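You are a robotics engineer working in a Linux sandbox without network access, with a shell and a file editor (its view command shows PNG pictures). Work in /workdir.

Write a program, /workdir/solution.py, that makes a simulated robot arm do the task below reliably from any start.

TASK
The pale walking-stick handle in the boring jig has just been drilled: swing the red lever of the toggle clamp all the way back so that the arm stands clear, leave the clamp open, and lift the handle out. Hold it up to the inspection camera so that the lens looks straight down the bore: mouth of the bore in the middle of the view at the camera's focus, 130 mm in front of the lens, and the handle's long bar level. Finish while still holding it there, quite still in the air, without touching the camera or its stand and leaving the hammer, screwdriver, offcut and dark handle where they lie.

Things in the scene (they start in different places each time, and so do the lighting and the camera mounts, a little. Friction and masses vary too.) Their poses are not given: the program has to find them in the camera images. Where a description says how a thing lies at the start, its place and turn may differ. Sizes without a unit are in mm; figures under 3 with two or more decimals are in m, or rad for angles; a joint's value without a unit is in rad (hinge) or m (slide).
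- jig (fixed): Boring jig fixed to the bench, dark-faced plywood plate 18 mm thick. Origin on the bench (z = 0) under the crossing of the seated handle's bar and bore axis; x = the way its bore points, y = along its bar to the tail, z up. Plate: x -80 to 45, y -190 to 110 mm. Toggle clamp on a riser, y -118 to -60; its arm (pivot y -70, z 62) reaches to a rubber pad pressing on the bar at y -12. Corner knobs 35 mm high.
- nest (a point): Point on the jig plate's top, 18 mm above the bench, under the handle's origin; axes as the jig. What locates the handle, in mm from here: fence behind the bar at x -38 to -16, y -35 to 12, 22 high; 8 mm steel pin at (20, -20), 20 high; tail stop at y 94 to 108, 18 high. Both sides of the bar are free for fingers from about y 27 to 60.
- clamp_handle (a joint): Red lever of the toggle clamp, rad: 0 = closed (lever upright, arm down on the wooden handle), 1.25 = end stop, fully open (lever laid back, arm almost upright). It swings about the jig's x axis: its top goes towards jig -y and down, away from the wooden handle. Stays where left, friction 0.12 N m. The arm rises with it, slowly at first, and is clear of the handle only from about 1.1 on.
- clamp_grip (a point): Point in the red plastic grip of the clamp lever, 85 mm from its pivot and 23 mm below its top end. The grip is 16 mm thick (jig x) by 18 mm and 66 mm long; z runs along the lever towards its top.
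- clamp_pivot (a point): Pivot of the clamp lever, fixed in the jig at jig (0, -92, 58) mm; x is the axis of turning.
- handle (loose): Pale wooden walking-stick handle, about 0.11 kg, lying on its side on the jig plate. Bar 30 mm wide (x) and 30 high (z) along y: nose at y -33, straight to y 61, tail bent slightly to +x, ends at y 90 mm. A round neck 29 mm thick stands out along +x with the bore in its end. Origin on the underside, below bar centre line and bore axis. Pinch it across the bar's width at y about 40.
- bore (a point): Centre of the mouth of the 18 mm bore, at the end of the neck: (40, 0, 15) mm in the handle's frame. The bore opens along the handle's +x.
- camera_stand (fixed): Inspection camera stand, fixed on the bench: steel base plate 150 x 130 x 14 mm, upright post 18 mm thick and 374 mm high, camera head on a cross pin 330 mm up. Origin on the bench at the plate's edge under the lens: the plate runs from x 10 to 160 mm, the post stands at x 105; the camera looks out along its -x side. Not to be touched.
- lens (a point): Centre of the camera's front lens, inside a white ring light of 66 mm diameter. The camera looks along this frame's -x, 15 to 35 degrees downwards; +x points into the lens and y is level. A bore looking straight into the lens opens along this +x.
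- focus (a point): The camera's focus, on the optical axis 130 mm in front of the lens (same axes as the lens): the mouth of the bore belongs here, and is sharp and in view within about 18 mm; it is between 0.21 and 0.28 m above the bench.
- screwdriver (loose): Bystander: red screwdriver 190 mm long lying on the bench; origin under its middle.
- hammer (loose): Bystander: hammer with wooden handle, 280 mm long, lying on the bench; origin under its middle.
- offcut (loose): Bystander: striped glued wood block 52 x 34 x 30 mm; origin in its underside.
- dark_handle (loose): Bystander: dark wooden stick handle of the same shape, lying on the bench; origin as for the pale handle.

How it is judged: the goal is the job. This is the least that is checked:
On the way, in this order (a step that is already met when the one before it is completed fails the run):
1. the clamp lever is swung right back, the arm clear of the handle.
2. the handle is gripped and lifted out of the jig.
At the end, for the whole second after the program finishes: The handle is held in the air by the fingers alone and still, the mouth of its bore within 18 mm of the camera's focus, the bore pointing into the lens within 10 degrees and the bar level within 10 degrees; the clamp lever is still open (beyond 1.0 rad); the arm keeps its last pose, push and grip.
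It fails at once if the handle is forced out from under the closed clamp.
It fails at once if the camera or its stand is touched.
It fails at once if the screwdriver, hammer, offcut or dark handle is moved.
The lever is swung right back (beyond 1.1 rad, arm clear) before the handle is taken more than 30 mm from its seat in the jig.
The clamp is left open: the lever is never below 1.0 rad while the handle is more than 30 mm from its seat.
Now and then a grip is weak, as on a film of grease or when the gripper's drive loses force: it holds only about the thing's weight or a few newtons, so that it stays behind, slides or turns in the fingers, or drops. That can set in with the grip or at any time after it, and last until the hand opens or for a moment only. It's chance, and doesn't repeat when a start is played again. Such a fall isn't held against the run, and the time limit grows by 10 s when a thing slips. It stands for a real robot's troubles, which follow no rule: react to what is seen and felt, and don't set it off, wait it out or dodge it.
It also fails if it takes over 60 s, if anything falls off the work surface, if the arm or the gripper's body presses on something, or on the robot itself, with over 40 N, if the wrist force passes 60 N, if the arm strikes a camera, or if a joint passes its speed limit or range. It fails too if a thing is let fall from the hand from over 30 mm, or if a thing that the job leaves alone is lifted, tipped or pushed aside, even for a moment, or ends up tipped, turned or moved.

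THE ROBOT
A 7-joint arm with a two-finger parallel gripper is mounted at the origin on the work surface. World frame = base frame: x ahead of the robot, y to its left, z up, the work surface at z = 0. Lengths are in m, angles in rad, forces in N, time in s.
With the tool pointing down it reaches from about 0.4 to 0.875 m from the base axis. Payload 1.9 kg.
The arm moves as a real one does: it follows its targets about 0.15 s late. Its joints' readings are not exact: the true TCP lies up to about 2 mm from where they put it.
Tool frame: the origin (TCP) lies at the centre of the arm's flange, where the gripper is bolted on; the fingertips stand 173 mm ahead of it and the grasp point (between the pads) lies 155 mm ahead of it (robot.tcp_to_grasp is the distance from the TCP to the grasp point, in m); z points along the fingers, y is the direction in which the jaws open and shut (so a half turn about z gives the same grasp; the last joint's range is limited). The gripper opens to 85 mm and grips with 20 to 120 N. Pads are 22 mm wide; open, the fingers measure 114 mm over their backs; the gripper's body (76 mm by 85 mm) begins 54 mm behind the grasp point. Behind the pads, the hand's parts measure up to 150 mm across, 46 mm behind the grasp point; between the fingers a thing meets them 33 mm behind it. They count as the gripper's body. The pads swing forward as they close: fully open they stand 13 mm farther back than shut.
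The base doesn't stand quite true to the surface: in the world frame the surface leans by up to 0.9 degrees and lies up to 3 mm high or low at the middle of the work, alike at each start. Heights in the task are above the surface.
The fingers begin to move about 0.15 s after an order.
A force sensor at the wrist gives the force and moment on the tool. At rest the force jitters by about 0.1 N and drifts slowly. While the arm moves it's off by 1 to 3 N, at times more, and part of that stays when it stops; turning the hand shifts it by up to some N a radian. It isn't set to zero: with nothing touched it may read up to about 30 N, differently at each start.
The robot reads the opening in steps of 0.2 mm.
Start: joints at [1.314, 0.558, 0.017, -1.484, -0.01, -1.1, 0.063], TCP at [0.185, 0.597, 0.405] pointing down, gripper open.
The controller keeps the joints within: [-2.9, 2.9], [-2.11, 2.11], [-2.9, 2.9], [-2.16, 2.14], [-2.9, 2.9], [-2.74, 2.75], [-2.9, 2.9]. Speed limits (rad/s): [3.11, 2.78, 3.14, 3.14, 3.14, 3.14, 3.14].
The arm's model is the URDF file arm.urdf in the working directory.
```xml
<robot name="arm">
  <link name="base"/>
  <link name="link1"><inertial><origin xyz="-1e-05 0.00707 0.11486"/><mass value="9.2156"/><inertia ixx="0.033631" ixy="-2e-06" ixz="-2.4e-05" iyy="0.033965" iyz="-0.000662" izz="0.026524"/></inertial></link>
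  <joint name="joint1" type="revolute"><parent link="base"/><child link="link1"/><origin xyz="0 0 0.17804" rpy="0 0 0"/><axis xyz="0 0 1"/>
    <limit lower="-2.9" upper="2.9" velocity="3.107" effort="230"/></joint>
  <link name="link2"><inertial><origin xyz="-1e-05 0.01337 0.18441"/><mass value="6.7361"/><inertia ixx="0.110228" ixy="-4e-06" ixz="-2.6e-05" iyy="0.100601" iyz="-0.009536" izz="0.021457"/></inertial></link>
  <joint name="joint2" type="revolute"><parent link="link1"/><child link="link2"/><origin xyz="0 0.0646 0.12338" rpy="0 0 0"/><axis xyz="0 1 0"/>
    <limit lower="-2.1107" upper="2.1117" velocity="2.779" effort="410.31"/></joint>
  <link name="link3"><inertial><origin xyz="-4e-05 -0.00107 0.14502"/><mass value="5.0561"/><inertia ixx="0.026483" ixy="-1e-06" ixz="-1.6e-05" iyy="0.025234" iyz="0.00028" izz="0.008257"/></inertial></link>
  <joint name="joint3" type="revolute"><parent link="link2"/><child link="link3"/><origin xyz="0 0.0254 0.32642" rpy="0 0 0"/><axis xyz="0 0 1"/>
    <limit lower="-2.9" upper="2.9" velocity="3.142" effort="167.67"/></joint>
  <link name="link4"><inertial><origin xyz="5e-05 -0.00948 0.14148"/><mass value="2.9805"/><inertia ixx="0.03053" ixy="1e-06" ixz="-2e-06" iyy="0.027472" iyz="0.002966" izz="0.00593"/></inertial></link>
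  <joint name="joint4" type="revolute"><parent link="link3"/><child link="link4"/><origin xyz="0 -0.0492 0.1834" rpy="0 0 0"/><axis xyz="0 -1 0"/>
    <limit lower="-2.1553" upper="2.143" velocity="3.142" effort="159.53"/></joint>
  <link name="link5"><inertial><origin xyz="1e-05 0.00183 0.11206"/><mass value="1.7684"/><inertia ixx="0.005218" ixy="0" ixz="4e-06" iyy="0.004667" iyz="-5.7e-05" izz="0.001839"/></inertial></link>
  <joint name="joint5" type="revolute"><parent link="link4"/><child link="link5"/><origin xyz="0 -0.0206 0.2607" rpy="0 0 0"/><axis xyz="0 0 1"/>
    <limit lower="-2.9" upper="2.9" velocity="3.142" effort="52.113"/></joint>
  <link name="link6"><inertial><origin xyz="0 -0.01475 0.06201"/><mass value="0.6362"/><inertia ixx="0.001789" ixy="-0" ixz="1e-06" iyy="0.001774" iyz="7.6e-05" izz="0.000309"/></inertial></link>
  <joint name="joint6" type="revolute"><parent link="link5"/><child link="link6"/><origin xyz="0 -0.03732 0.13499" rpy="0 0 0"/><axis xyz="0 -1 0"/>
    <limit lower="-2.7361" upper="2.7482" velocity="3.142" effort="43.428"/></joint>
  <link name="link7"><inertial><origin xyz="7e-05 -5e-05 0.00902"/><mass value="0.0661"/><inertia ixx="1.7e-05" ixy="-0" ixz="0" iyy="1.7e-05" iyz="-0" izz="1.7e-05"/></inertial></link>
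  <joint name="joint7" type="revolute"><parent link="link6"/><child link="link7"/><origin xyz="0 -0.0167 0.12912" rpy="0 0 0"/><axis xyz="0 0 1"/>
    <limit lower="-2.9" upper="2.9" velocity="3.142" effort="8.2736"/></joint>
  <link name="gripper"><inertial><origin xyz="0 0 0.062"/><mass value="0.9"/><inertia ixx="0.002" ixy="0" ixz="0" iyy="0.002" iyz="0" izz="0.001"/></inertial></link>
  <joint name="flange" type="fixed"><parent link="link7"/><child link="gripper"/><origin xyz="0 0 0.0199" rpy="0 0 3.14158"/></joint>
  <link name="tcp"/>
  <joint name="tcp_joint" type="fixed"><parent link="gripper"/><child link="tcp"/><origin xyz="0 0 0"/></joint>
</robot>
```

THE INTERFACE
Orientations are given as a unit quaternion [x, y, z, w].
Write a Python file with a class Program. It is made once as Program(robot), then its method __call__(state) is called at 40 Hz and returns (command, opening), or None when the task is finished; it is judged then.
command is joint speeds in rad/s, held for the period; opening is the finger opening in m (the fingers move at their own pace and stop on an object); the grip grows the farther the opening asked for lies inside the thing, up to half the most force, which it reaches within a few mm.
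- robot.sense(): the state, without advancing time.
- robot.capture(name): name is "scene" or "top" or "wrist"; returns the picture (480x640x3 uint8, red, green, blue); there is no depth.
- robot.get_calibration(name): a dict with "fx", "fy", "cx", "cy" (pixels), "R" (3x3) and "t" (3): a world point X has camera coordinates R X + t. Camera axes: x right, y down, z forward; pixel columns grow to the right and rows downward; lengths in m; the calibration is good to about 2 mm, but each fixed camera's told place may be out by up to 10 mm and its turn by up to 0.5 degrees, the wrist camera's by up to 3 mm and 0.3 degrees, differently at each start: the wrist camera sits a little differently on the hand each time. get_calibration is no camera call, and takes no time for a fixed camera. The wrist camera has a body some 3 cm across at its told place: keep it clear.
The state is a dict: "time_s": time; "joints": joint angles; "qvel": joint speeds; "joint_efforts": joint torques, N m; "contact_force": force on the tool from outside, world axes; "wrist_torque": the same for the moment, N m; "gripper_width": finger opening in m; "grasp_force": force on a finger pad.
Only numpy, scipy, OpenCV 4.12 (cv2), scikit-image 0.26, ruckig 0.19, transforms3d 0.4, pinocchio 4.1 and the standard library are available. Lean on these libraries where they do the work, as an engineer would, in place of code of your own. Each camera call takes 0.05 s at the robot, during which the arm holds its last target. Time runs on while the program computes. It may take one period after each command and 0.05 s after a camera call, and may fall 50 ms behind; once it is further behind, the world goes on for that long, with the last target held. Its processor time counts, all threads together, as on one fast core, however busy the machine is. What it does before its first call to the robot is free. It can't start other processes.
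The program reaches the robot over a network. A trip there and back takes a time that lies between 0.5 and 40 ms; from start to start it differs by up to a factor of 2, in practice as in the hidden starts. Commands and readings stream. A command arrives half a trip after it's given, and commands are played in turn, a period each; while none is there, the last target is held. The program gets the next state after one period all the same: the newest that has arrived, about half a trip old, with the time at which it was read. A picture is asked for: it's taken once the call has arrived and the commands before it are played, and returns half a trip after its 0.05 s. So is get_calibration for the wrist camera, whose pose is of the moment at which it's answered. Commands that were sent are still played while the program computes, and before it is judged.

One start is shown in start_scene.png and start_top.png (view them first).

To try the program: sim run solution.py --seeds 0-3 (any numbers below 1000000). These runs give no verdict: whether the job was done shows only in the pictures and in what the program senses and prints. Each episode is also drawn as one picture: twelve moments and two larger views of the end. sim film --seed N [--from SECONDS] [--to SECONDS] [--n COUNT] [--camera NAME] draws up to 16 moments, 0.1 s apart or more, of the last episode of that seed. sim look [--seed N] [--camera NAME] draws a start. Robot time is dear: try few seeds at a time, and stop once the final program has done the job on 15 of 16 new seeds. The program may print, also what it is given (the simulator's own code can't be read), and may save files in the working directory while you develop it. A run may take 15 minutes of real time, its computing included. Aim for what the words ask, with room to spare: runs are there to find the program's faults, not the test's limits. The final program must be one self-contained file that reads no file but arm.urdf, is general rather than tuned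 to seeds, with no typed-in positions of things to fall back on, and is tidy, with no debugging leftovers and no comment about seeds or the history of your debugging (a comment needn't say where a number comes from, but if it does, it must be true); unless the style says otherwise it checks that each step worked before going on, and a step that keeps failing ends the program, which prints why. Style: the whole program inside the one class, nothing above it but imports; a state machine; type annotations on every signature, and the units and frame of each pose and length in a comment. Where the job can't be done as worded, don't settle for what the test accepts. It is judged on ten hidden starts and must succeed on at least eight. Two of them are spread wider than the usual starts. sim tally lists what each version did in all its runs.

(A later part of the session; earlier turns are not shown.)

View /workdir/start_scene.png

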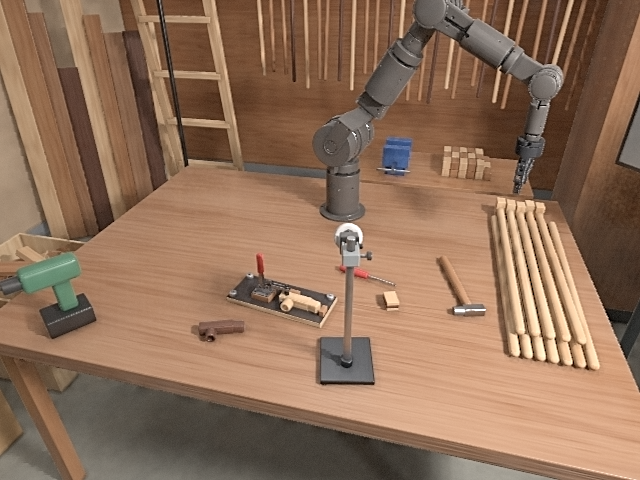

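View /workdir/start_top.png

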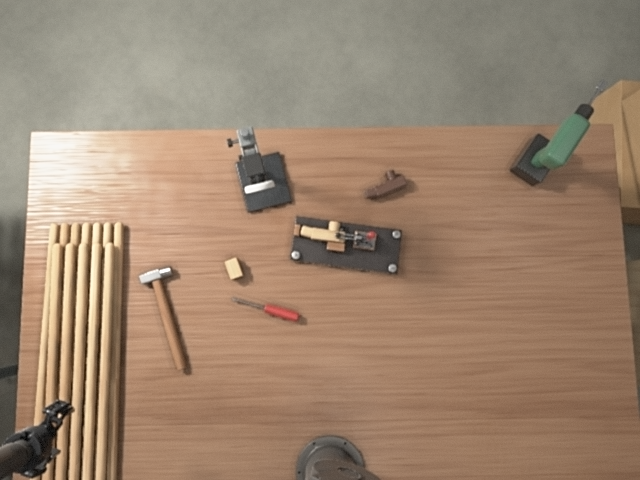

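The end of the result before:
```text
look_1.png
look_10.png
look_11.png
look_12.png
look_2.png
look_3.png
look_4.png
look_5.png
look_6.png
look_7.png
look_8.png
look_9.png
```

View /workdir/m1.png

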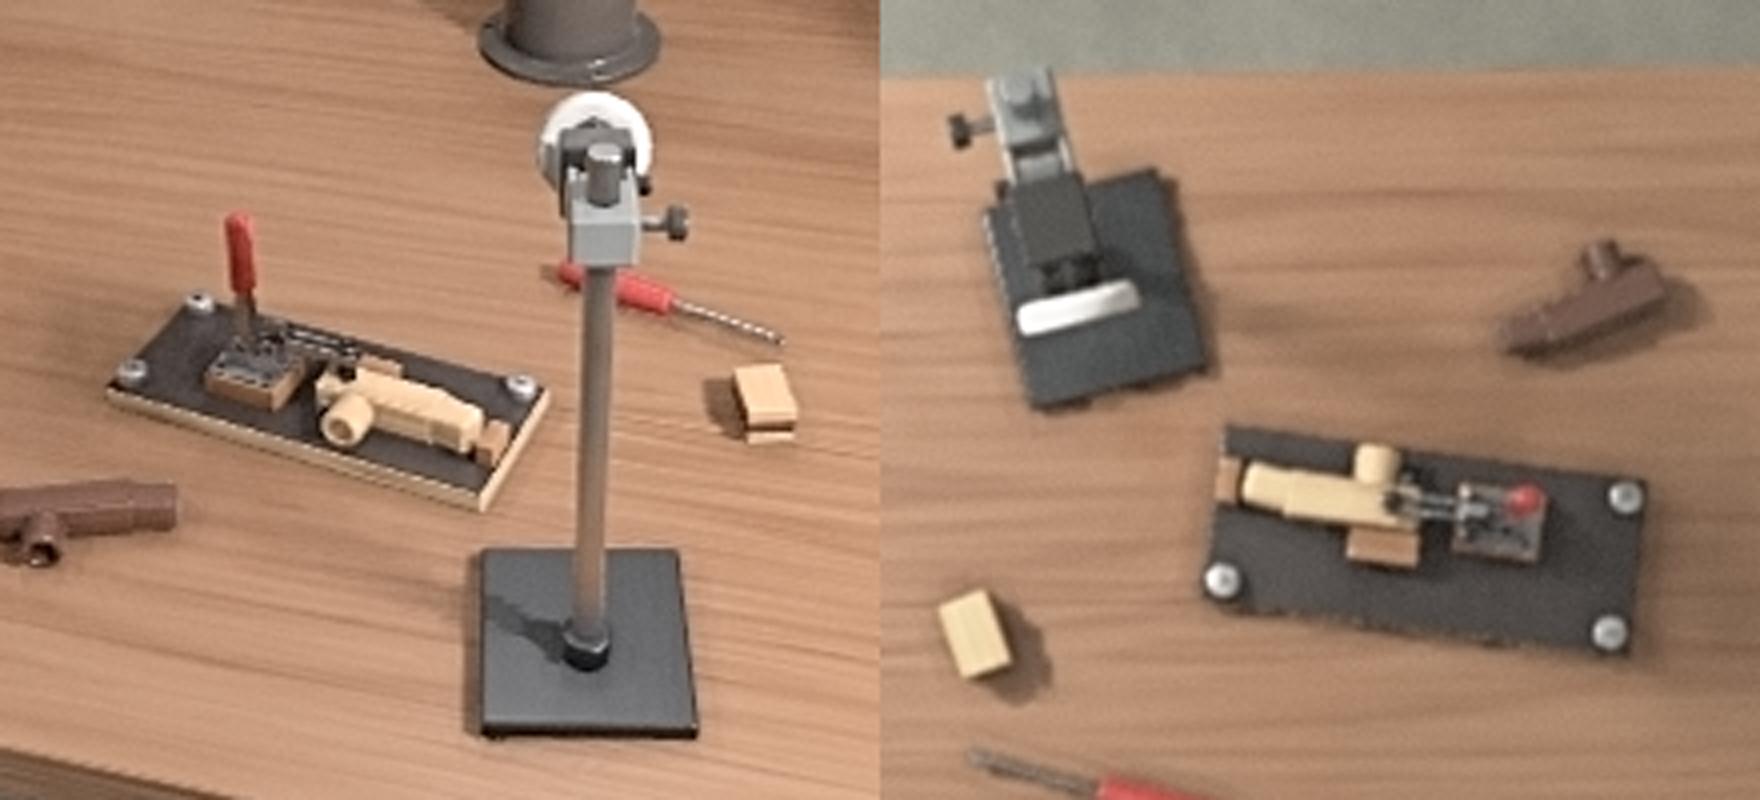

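```bash
cd /workdir; cat > dev/p1.py <<'E'
import numpy as np, cv2, pickle, glob, time
class Program:
    def __init__(s, robot):
        s.r=robot
    def __call__(s, st):
        d={n:(s.r.capture(n),s.r.get_calibration(n)) for n in ['top','scene']}
        fn=f"data/start_{d['top'][1]['fx']:.4f}_{d['top'][1]['t'][0]:.4f}.pkl"
        pickle.dump(d,open(fn,'wb')); print(fn)
        return None
E
sim run dev/p1.py --seeds 1-8 | grep -v peaks; ls data
```

```text
seed 1: ran (1.41 s)
  printed:
    data/start_477.0700_0.0597.pkl
seed 2: ran (1.41 s)
  printed:
    data/start_477.0700_0.0172.pkl
seed 3: ran (1.41 s)
  printed:
    data/start_477.0700_0.0385.pkl
seed 4: ran (1.41 s)
  printed:
    data/start_477.0700_0.0456.pkl
seed 5: ran (1.41 s)
  printed:
    data/start_477.0700_0.0394.pkl
seed 6: ran (1.41 s)
  printed:
    data/start_477.0700_0.0150.pkl
seed 7: ran (1.41 s)
  printed:
    data/start_477.0700_0.0349.pkl
seed 8: ran (1.41 s)
  printed:
    data/start_477.0700_0.0009.pkl
8 run
p0.pkl
p0_scene.png
p0_top.png
p0_wrist.png
start_477.0700_0.0009.pkl
start_477.0700_0.0150.pkl
start_477.0700_0.0172.pkl
start_477.0700_0.0349.pkl
start_477.0700_0.0385.pkl
start_477.0700_0.0394.pkl
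start_477.0700_0.0456.pkl
start_477.0700_0.0597.pkl
```

```bash
cd /workdir; cat > dev/coarse.py <<'E'
import numpy as np, cv2, pickle, glob, time
X0,Y0,RES,NX,NY=0.15,-0.7,0.004,240,350
def project(c,P):
    Q=P@c['R'].T+c['t']; return np.stack([c['fx']*Q[...,0]/Q[...,2]+c['cx'],c['fy']*Q[...,1]/Q[...,2]+c['cy']],-1)
def rect(im,c,z):
    gx,gy=np.meshgrid(X0+RES*np.arange(NX),Y0+RES*np.arange(NY))
    uv=project(c,np.stack([gx,gy,np.full_like(gx,z)],-1)).astype(np.float32)
    return cv2.remap(im,uv[...,0],uv[...,1],cv2.INTER_LINEAR)
def feats(im):
    f=cv2.GaussianBlur(im.astype(np.float32),(0,0),0.8)+1
    warm=(f[...,0]-f[...,2])/(f[...,0]+f[...,2])
    v=f.mean(2); ref=np.median(v)
    grey=np.clip((0.17-warm)/0.08,0,1)
    dark=grey*np.clip((0.95-v/ref)/0.2,0,1)
    white=grey*np.clip((v/ref-1.25)/0.25,0,1)
    return dark,white
def search(layers):
    h=56; g=RES*np.arange(-h,h+1); gx,gy=np.meshgrid(g,g); best=(-1e9,)
    for yaw in np.radians(np.arange(-180,180,4)):
        lx=np.cos(yaw)*gx+np.sin(yaw)*gy; ly=-np.sin(yaw)*gx+np.cos(yaw)*gy
        s=0
        for m,boxes in layers:
            t=np.zeros(gx.shape,np.float32)
            for x0,x1,y0,y1,w in boxes: t[(lx>x0)&(lx<x1)&(ly>y0)&(ly<y1)]=w
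            t=np.where(t>0,t/t[t>0].sum(),t/-t[t<0].sum()).astype(np.float32)
            s=s+cv2.filter2D(m,-1,t,borderType=cv2.BORDER_CONSTANT)
        _,v,_,(i,j)=cv2.minMaxLoc(s/len(layers))
        if v>best[0]: best=(v,X0+RES*i,Y0+RES*j,yaw)
    return best
def coarse(d):
    dt,wt=feats(d['top'][0]); ds,ws=feats(d['scene'][0]); ct,cs=d['top'][1],d['scene'][1]
    jig=search([(rect(dt,ct,.018),[(-.1,.065,-.21,.13,-1),(-.08,.045,-.19,.11,1),(-.015,.015,-.01,.09,-3),(-.02,.02,-.12,-.01,0)])])
    pl=[(-.01,.18,-.085,.085,-1),(.01,.16,-.065,.065,1)]
    stand=search([((rect(dt,ct,.014)+rect(ds,cs,.014))/2,pl),(rect(wt,ct,.31),[(-.03,.07,-.06,.06,-1),(-.005,.04,-.035,.035,1)])])
    return jig,stand
if __name__=='__main__':
  out=[]
  for fn in sorted(glob.glob('data/start_*.pkl')):
    d=pickle.load(open(fn,'rb')); t=time.process_time(); j,s=coarse(d); print(np.round(j,3),np.round(s,3),time.process_time()-t)
    im=d['top'][0].copy()
    for (v,x,y,a),b,z in((j,(-.08,.045,-.19,.11),.018),(s,(.01,.16,-.065,.065),.014),(s,(0,.03,-.033,.033),.31)):
        P=np.array([[b[0],b[2]],[b[1],b[2]],[b[1],b[3]],[b[0],b[3]]])@np.array([[np.cos(a),np.sin(a)],[-np.sin(a),np.cos(a)]])+[x,y]
        cv2.polylines(im,[project(d['top'][1],np.c_[P,[z]*4]).round().astype(np.int32)],True,(0,255,0))
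    out.append(im[90:380,150:510,::-1])
  cv2.imwrite('m1.png',np.vstack([np.hstack(out[:4]),np.hstack(out[4:8])]))
E
python dev/coarse.py
```

View /workdir/m1.png

```text
[ 0.677  0.506 -0.032  0.559] [0.375 0.582 0.288 0.   ] 0.88593864
[ 0.495  0.418 -0.116  0.14 ] [0.365 0.658 0.188 0.419] 0.7432213910000001
[ 0.695  0.426 -0.12  -0.279] [0.515 0.718 0.14  0.   ] 0.7634254869999999
[ 0.677  0.634 -0.088  0.14 ] [0.4   0.658 0.144 0.07 ] 0.7559320110000001
[ 0.689  0.542 -0.228  0.209] [0.488 0.714 0.184 0.209] 0.7567532519999998
[ 0.714  0.486 -0.14   0.   ] [0.45  0.642 0.168 0.   ] 0.771568083
[ 0.656  0.562 -0.204 -0.209] [0.452 0.698 0.104 0.209] 0.7669284099999993
[ 0.692  0.55  -0.012  0.07 ] [0.346 0.654 0.208 0.14 ] 0.770145222
```

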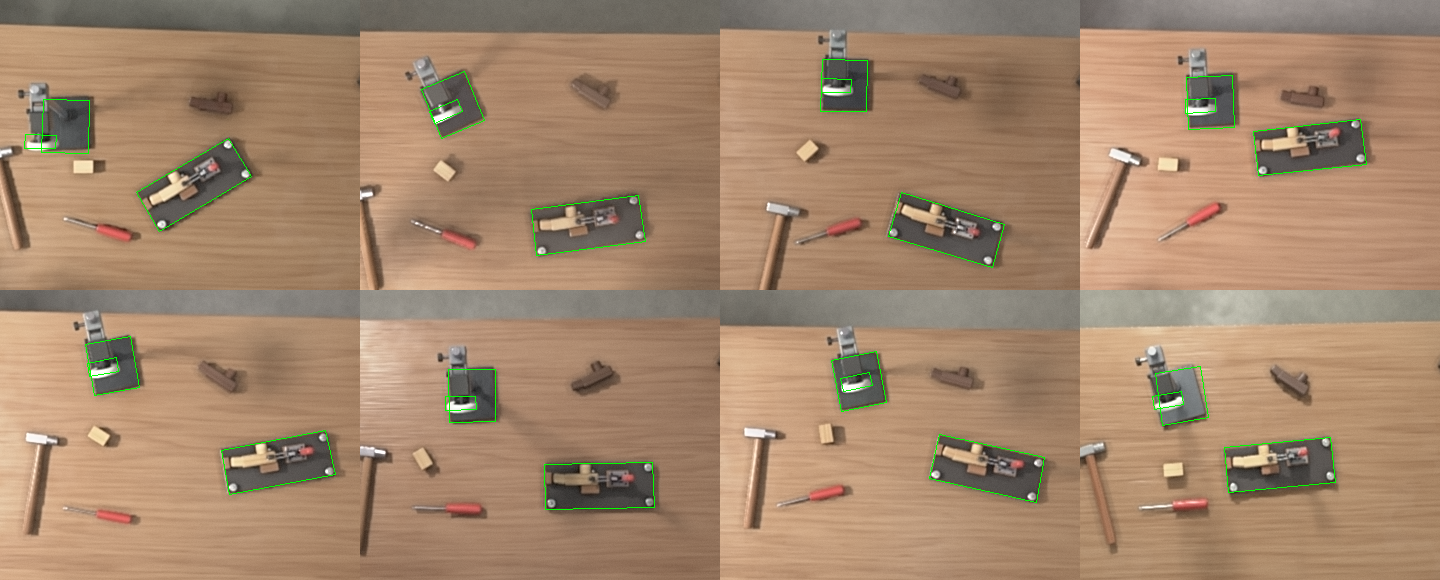

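```bash
cd /workdir; cat > dev/base.py <<'E'
import numpy as np, cv2, pickle, pinocchio as pin, time
from scipy.spatial.transform import Rotation as Rot
exec(open('dev/coarse.py').read().split("if __name__")[0])
DT=0.025
def pose(p=(0,0,0),r=(0,0,0)):
    T=np.eye(4);T[:3,:3]=Rot.from_euler('xyz',r).as_matrix();T[:3,3]=p;return T
DOWN=np.array([[0,-1,0,0],[-1,0,0,0],[0,0,-1,0],[0,0,0,1.]])
class Base:
    def __init__(s,robot):
        s.r=robot; s.m=pin.buildModelFromUrdf('arm.urdf'); s.d=s.m.createData(); s.f=s.m.getFrameId('tcp')
        s.gen=None; s.open=0.085; s.log=[]; s.shots=[]
    def __call__(s,st):
        s.st=st
        if s.gen is None: s.q=np.array(st['joints']); s.gen=s.run()
        v=next(s.gen,None)
        if v is None: return None
        s.q=s.q+v*DT; s.log.append(dict(st,qc=s.q.copy(),T=s.fk(st['joints'])))
        return v,s.open
    def fk(s,q):
        pin.framesForwardKinematics(s.m,s.d,np.array(q)); return s.d.oMf[s.f].homogeneous.copy()
    def ik(s,T,q,n=4):
        q=q.copy()
        for i in range(n):
            C=s.fk(q); e=np.r_[T[:3,3]-C[:3,3],pin.log3(T[:3,:3]@C[:3,:3].T)]
            J=pin.computeFrameJacobian(s.m,s.d,q,s.f,pin.LOCAL_WORLD_ALIGNED)
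            dq=J.T@np.linalg.solve(J@J.T+1e-5*np.eye(6),e); q=q+dq*min(1,0.3/np.abs(dq).max())
        return q
    def move(s,T,v=0.35,w=1.2):
        A=s.fk(s.q); rv=pin.log3(T[:3,:3]@A[:3,:3].T); dp=T[:3,3]-A[:3,3]
        n=int(max(0.5,1.875*np.linalg.norm(dp)/v,1.875*np.linalg.norm(rv)/w)/DT)
        for k in range(1,n+1):
            u=k/n;u=u**3*(10-15*u+6*u*u); B=np.eye(4);B[:3,3]=A[:3,3]+u*dp;B[:3,:3]=pin.exp3(u*rv)@A[:3,:3]
            q=np.clip(s.ik(B,s.q),s.m.lowerPositionLimit+.03,s.m.upperPositionLimit-.03)
            yield np.clip((q-s.q)/DT,-2.4,2.4)
    def wait(s,t):
        for k in range(int(t/DT)): yield np.zeros(7)
    def shot(s,tag,n='wrist'):
        im=s.r.capture(n);c=s.r.get_calibration(n)
        s.shots.append(dict(tag=tag,im=im,c=c,T=s.fk(s.st['joints']),q=s.st['joints'],t=s.st['time_s']))
        return im,c
    def look(s,F,p,aim,up=(0,-1,0)):
        p=np.array(p,float);z=np.array(aim)-p;z/=np.linalg.norm(z);x=np.cross(z,up);x/=np.linalg.norm(x)
        C=np.eye(4);C[:3,:3]=np.c_[x,np.cross(z,x),z];C[:3,3]=p
        return F@C@pose(r=(-0.17,0,0))@np.linalg.inv(s.mount)
    def start(s):
        d={n:s.shot(n,n) for n in['top','scene']}; j,t=coarse(d)
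        s.jig=pose((j[1],j[2],0),(0,0,j[3])); s.stand=pose((t[1],t[2],0),(0,0,t[3]))
        c=s.r.get_calibration('wrist');C=np.eye(4);C[:3,:3]=c['R'];C[:3,3]=c['t']
        s.mount=np.linalg.inv(C@s.fk(s.q))
    def save(s,name):
        pickle.dump(dict(shots=s.shots,log=s.log,jig=s.jig,stand=s.stand,mount=s.mount),open(f"data/{name}_{s.shots[0]['c']['t'][0]:.4f}.pkl",'wb'))
E
cat > dev/p2.py <<'E'
exec(open('dev/base.py').read())
class Program(Base):
    def run(s):
        s.start()
        V=[(s.stand,(-.15,.05,.52),(.025,0,.30)),(s.stand,(-.14,-.10,.48),(.025,0,.3)),(s.stand,(-.17,-.04,.40),(.025,0,.3)),(s.stand,(-.08,-.17,.44),(.025,0,.3)),
           (s.jig,(0,-.04,.42),(-.017,-.04,.02)),(s.jig,(0,-0.0,.26),(0,.02,.03)),(s.jig,(.12,-.06,.32),(0,-.06,.05)),(s.jig,(-.06,-.12,.36),(0,-.08,.05))]
        for i,(F,p,a) in enumerate(V):
            T=s.look(F,p,a)
            yield from s.move(T); yield from s.wait(.4); s.shot(f'v{i}')
            print(i,np.round(s.q,2),np.round(1000*(s.st['joints']-s.q),1),np.round(1000*(s.fk(s.st['joints'])-T)[:3,3],1),np.round(s.st['contact_force'],1))
        s.save('p2')
E
sim run dev/p2.py --seeds 0; cat > dev/mont.py <<'E'
import pickle,sys,cv2,numpy as np
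def mont(ims,n=3,fn='m1.png'):
    ims=list(ims)
    while len(ims)%n: ims.append(np.zeros_like(ims[0]))
    cv2.imwrite(fn,np.vstack([np.hstack(ims[i:i+n]) for i in range(0,len(ims),n)])[...,::-1])
if __name__=='__main__':
    d=pickle.load(open(sys.argv[1],'rb')); mont([s['im'] for s in d['shots'][2:]])
E
python dev/mont.py data/p2_*.pkl
```

View /workdir/m1.png

```text
seed 0: ran (19.52 s, 0.95 s of it while the program computed)
  peaks (forces smoothed over 0.04 s; joint_speed as a share of its limit): {'wrist_N': 5.87, 'joint_speed': 0.77}
  printed:
    0 [ 1.3   0.89 -1.12 -1.34  0.21 -0.86  2.15] [ 0.1 -1.3 -0.1  0.5 -0.1  0.   0. ] [-0.  -0.1  0.8] [  3.7   4.6 -12.9]
    1 [ 0.89  0.32 -0.6  -1.76  0.47 -0.36  1.49] [ 1.8  2.4 -3.6  3.4 -0.3 -1.3  1.1] [1.  0.  0.7] [  3.9   4.7 -13.4]
    2 [ 1.27  0.7  -0.87 -1.92  0.63  0.24  1.66] [-3.4 -4.3  1.9  0.8 -0.4 -0.5 -0.8] [ 0.7 -1.   1.3] [  4.2   4.5 -13.1]
    3 [-0.83  0.22  0.95 -2.11 -1.37  0.51  2.87] [ 6.1 -5.4 -5.2 -8.1  8.3  0.2 -0.8] [ 34.3 -20.6  36.4] [  5.    6.4 -14.3]
    4 [-0.39  1.78 -2.87 -1.65 -1.33  2.72  2.87] [-0.   0.5  6.7  6.3 -5.9 -2.7 -0. ] [ -4.9 -18.6  -1.9] [  4.3   4.3 -13.2]
    5 [ 0.04  1.92 -2.29 -1.71 -1.26  2.25  2.87] [-2.5  2.  -4.9 -3.6  4.2  3.1 -0. ] [-0.6  0.   0.6] [  4.3   4.7 -13.2]
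    6 [-0.35  1.78 -2.7  -1.11 -1.24  2.56  2.87] [ 1.4 -1.   0.8  0.3 -1.6 -0.9 -0. ] [0.2 0.6 0.6] [  4.7   4.8 -13.8]
    7 [-0.37  1.89 -2.61 -1.97 -1.24  2.63  2.87] [ 0.1 -1.5  0.2  1.2 -0.2 -0.1 -0. ] [ 0.1 -0.1  0.7] [  4.2   4.7 -13. ]
seed 0 drawn, picture: /workdir/pics/film_10_0.png
1 run
```

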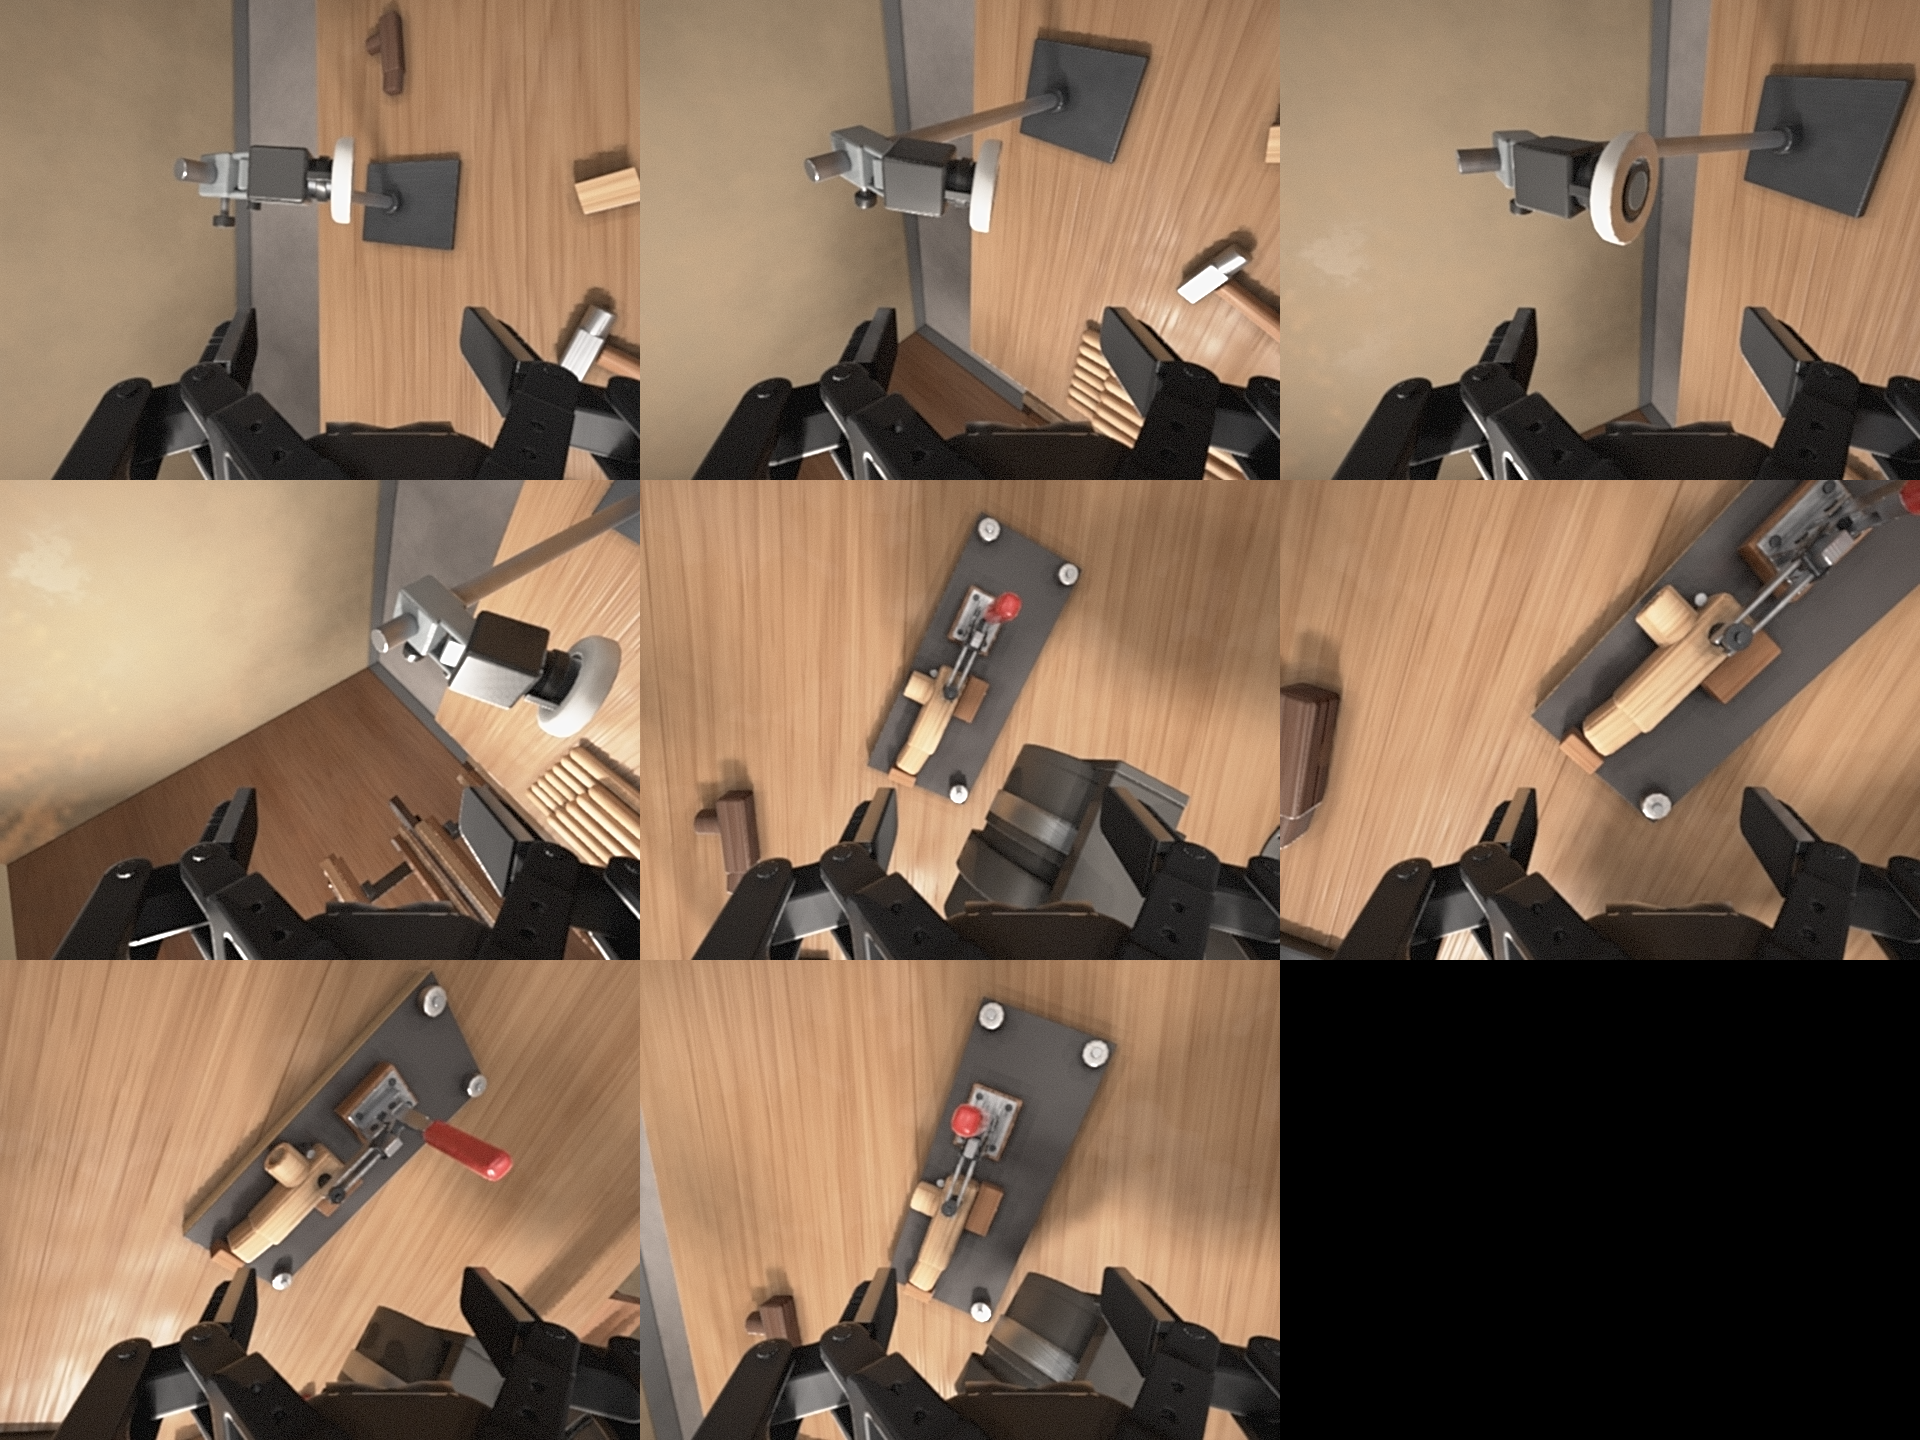

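```bash
cd /workdir; python -c "
import sys;sys.path.insert(0,'dev')
from mont import *
import glob
d=pickle.load(open(glob.glob('data/p2_*')[0],'rb'));S=d['shots'][2:]
z=lambda i,x,y:cv2.resize(S[i]['im'][y:y+200,x:x+240],None,fx=3,fy=3,interpolation=cv2.INTER_CUBIC)
mont([z(0,160,90),z(2,160,90),z(5,260,80),z(6,190,110)],2)
print(d['jig'],d['stand'])"
```

View /workdir/m1.png

View /workdir/pics/film_10_0.png

```text
[[ 0.91354546  0.40673664  0.          0.57      ]
 [-0.40673664  0.91354546 -0.         -0.216     ]
 [-0.          0.          1.          0.        ]
 [ 0.          0.          0.          1.        ]] [[1.    0.    0.    0.686]
 [0.    1.    0.    0.212]
 [0.    0.    1.    0.   ]
 [0.    0.    0.    1.   ]]
```

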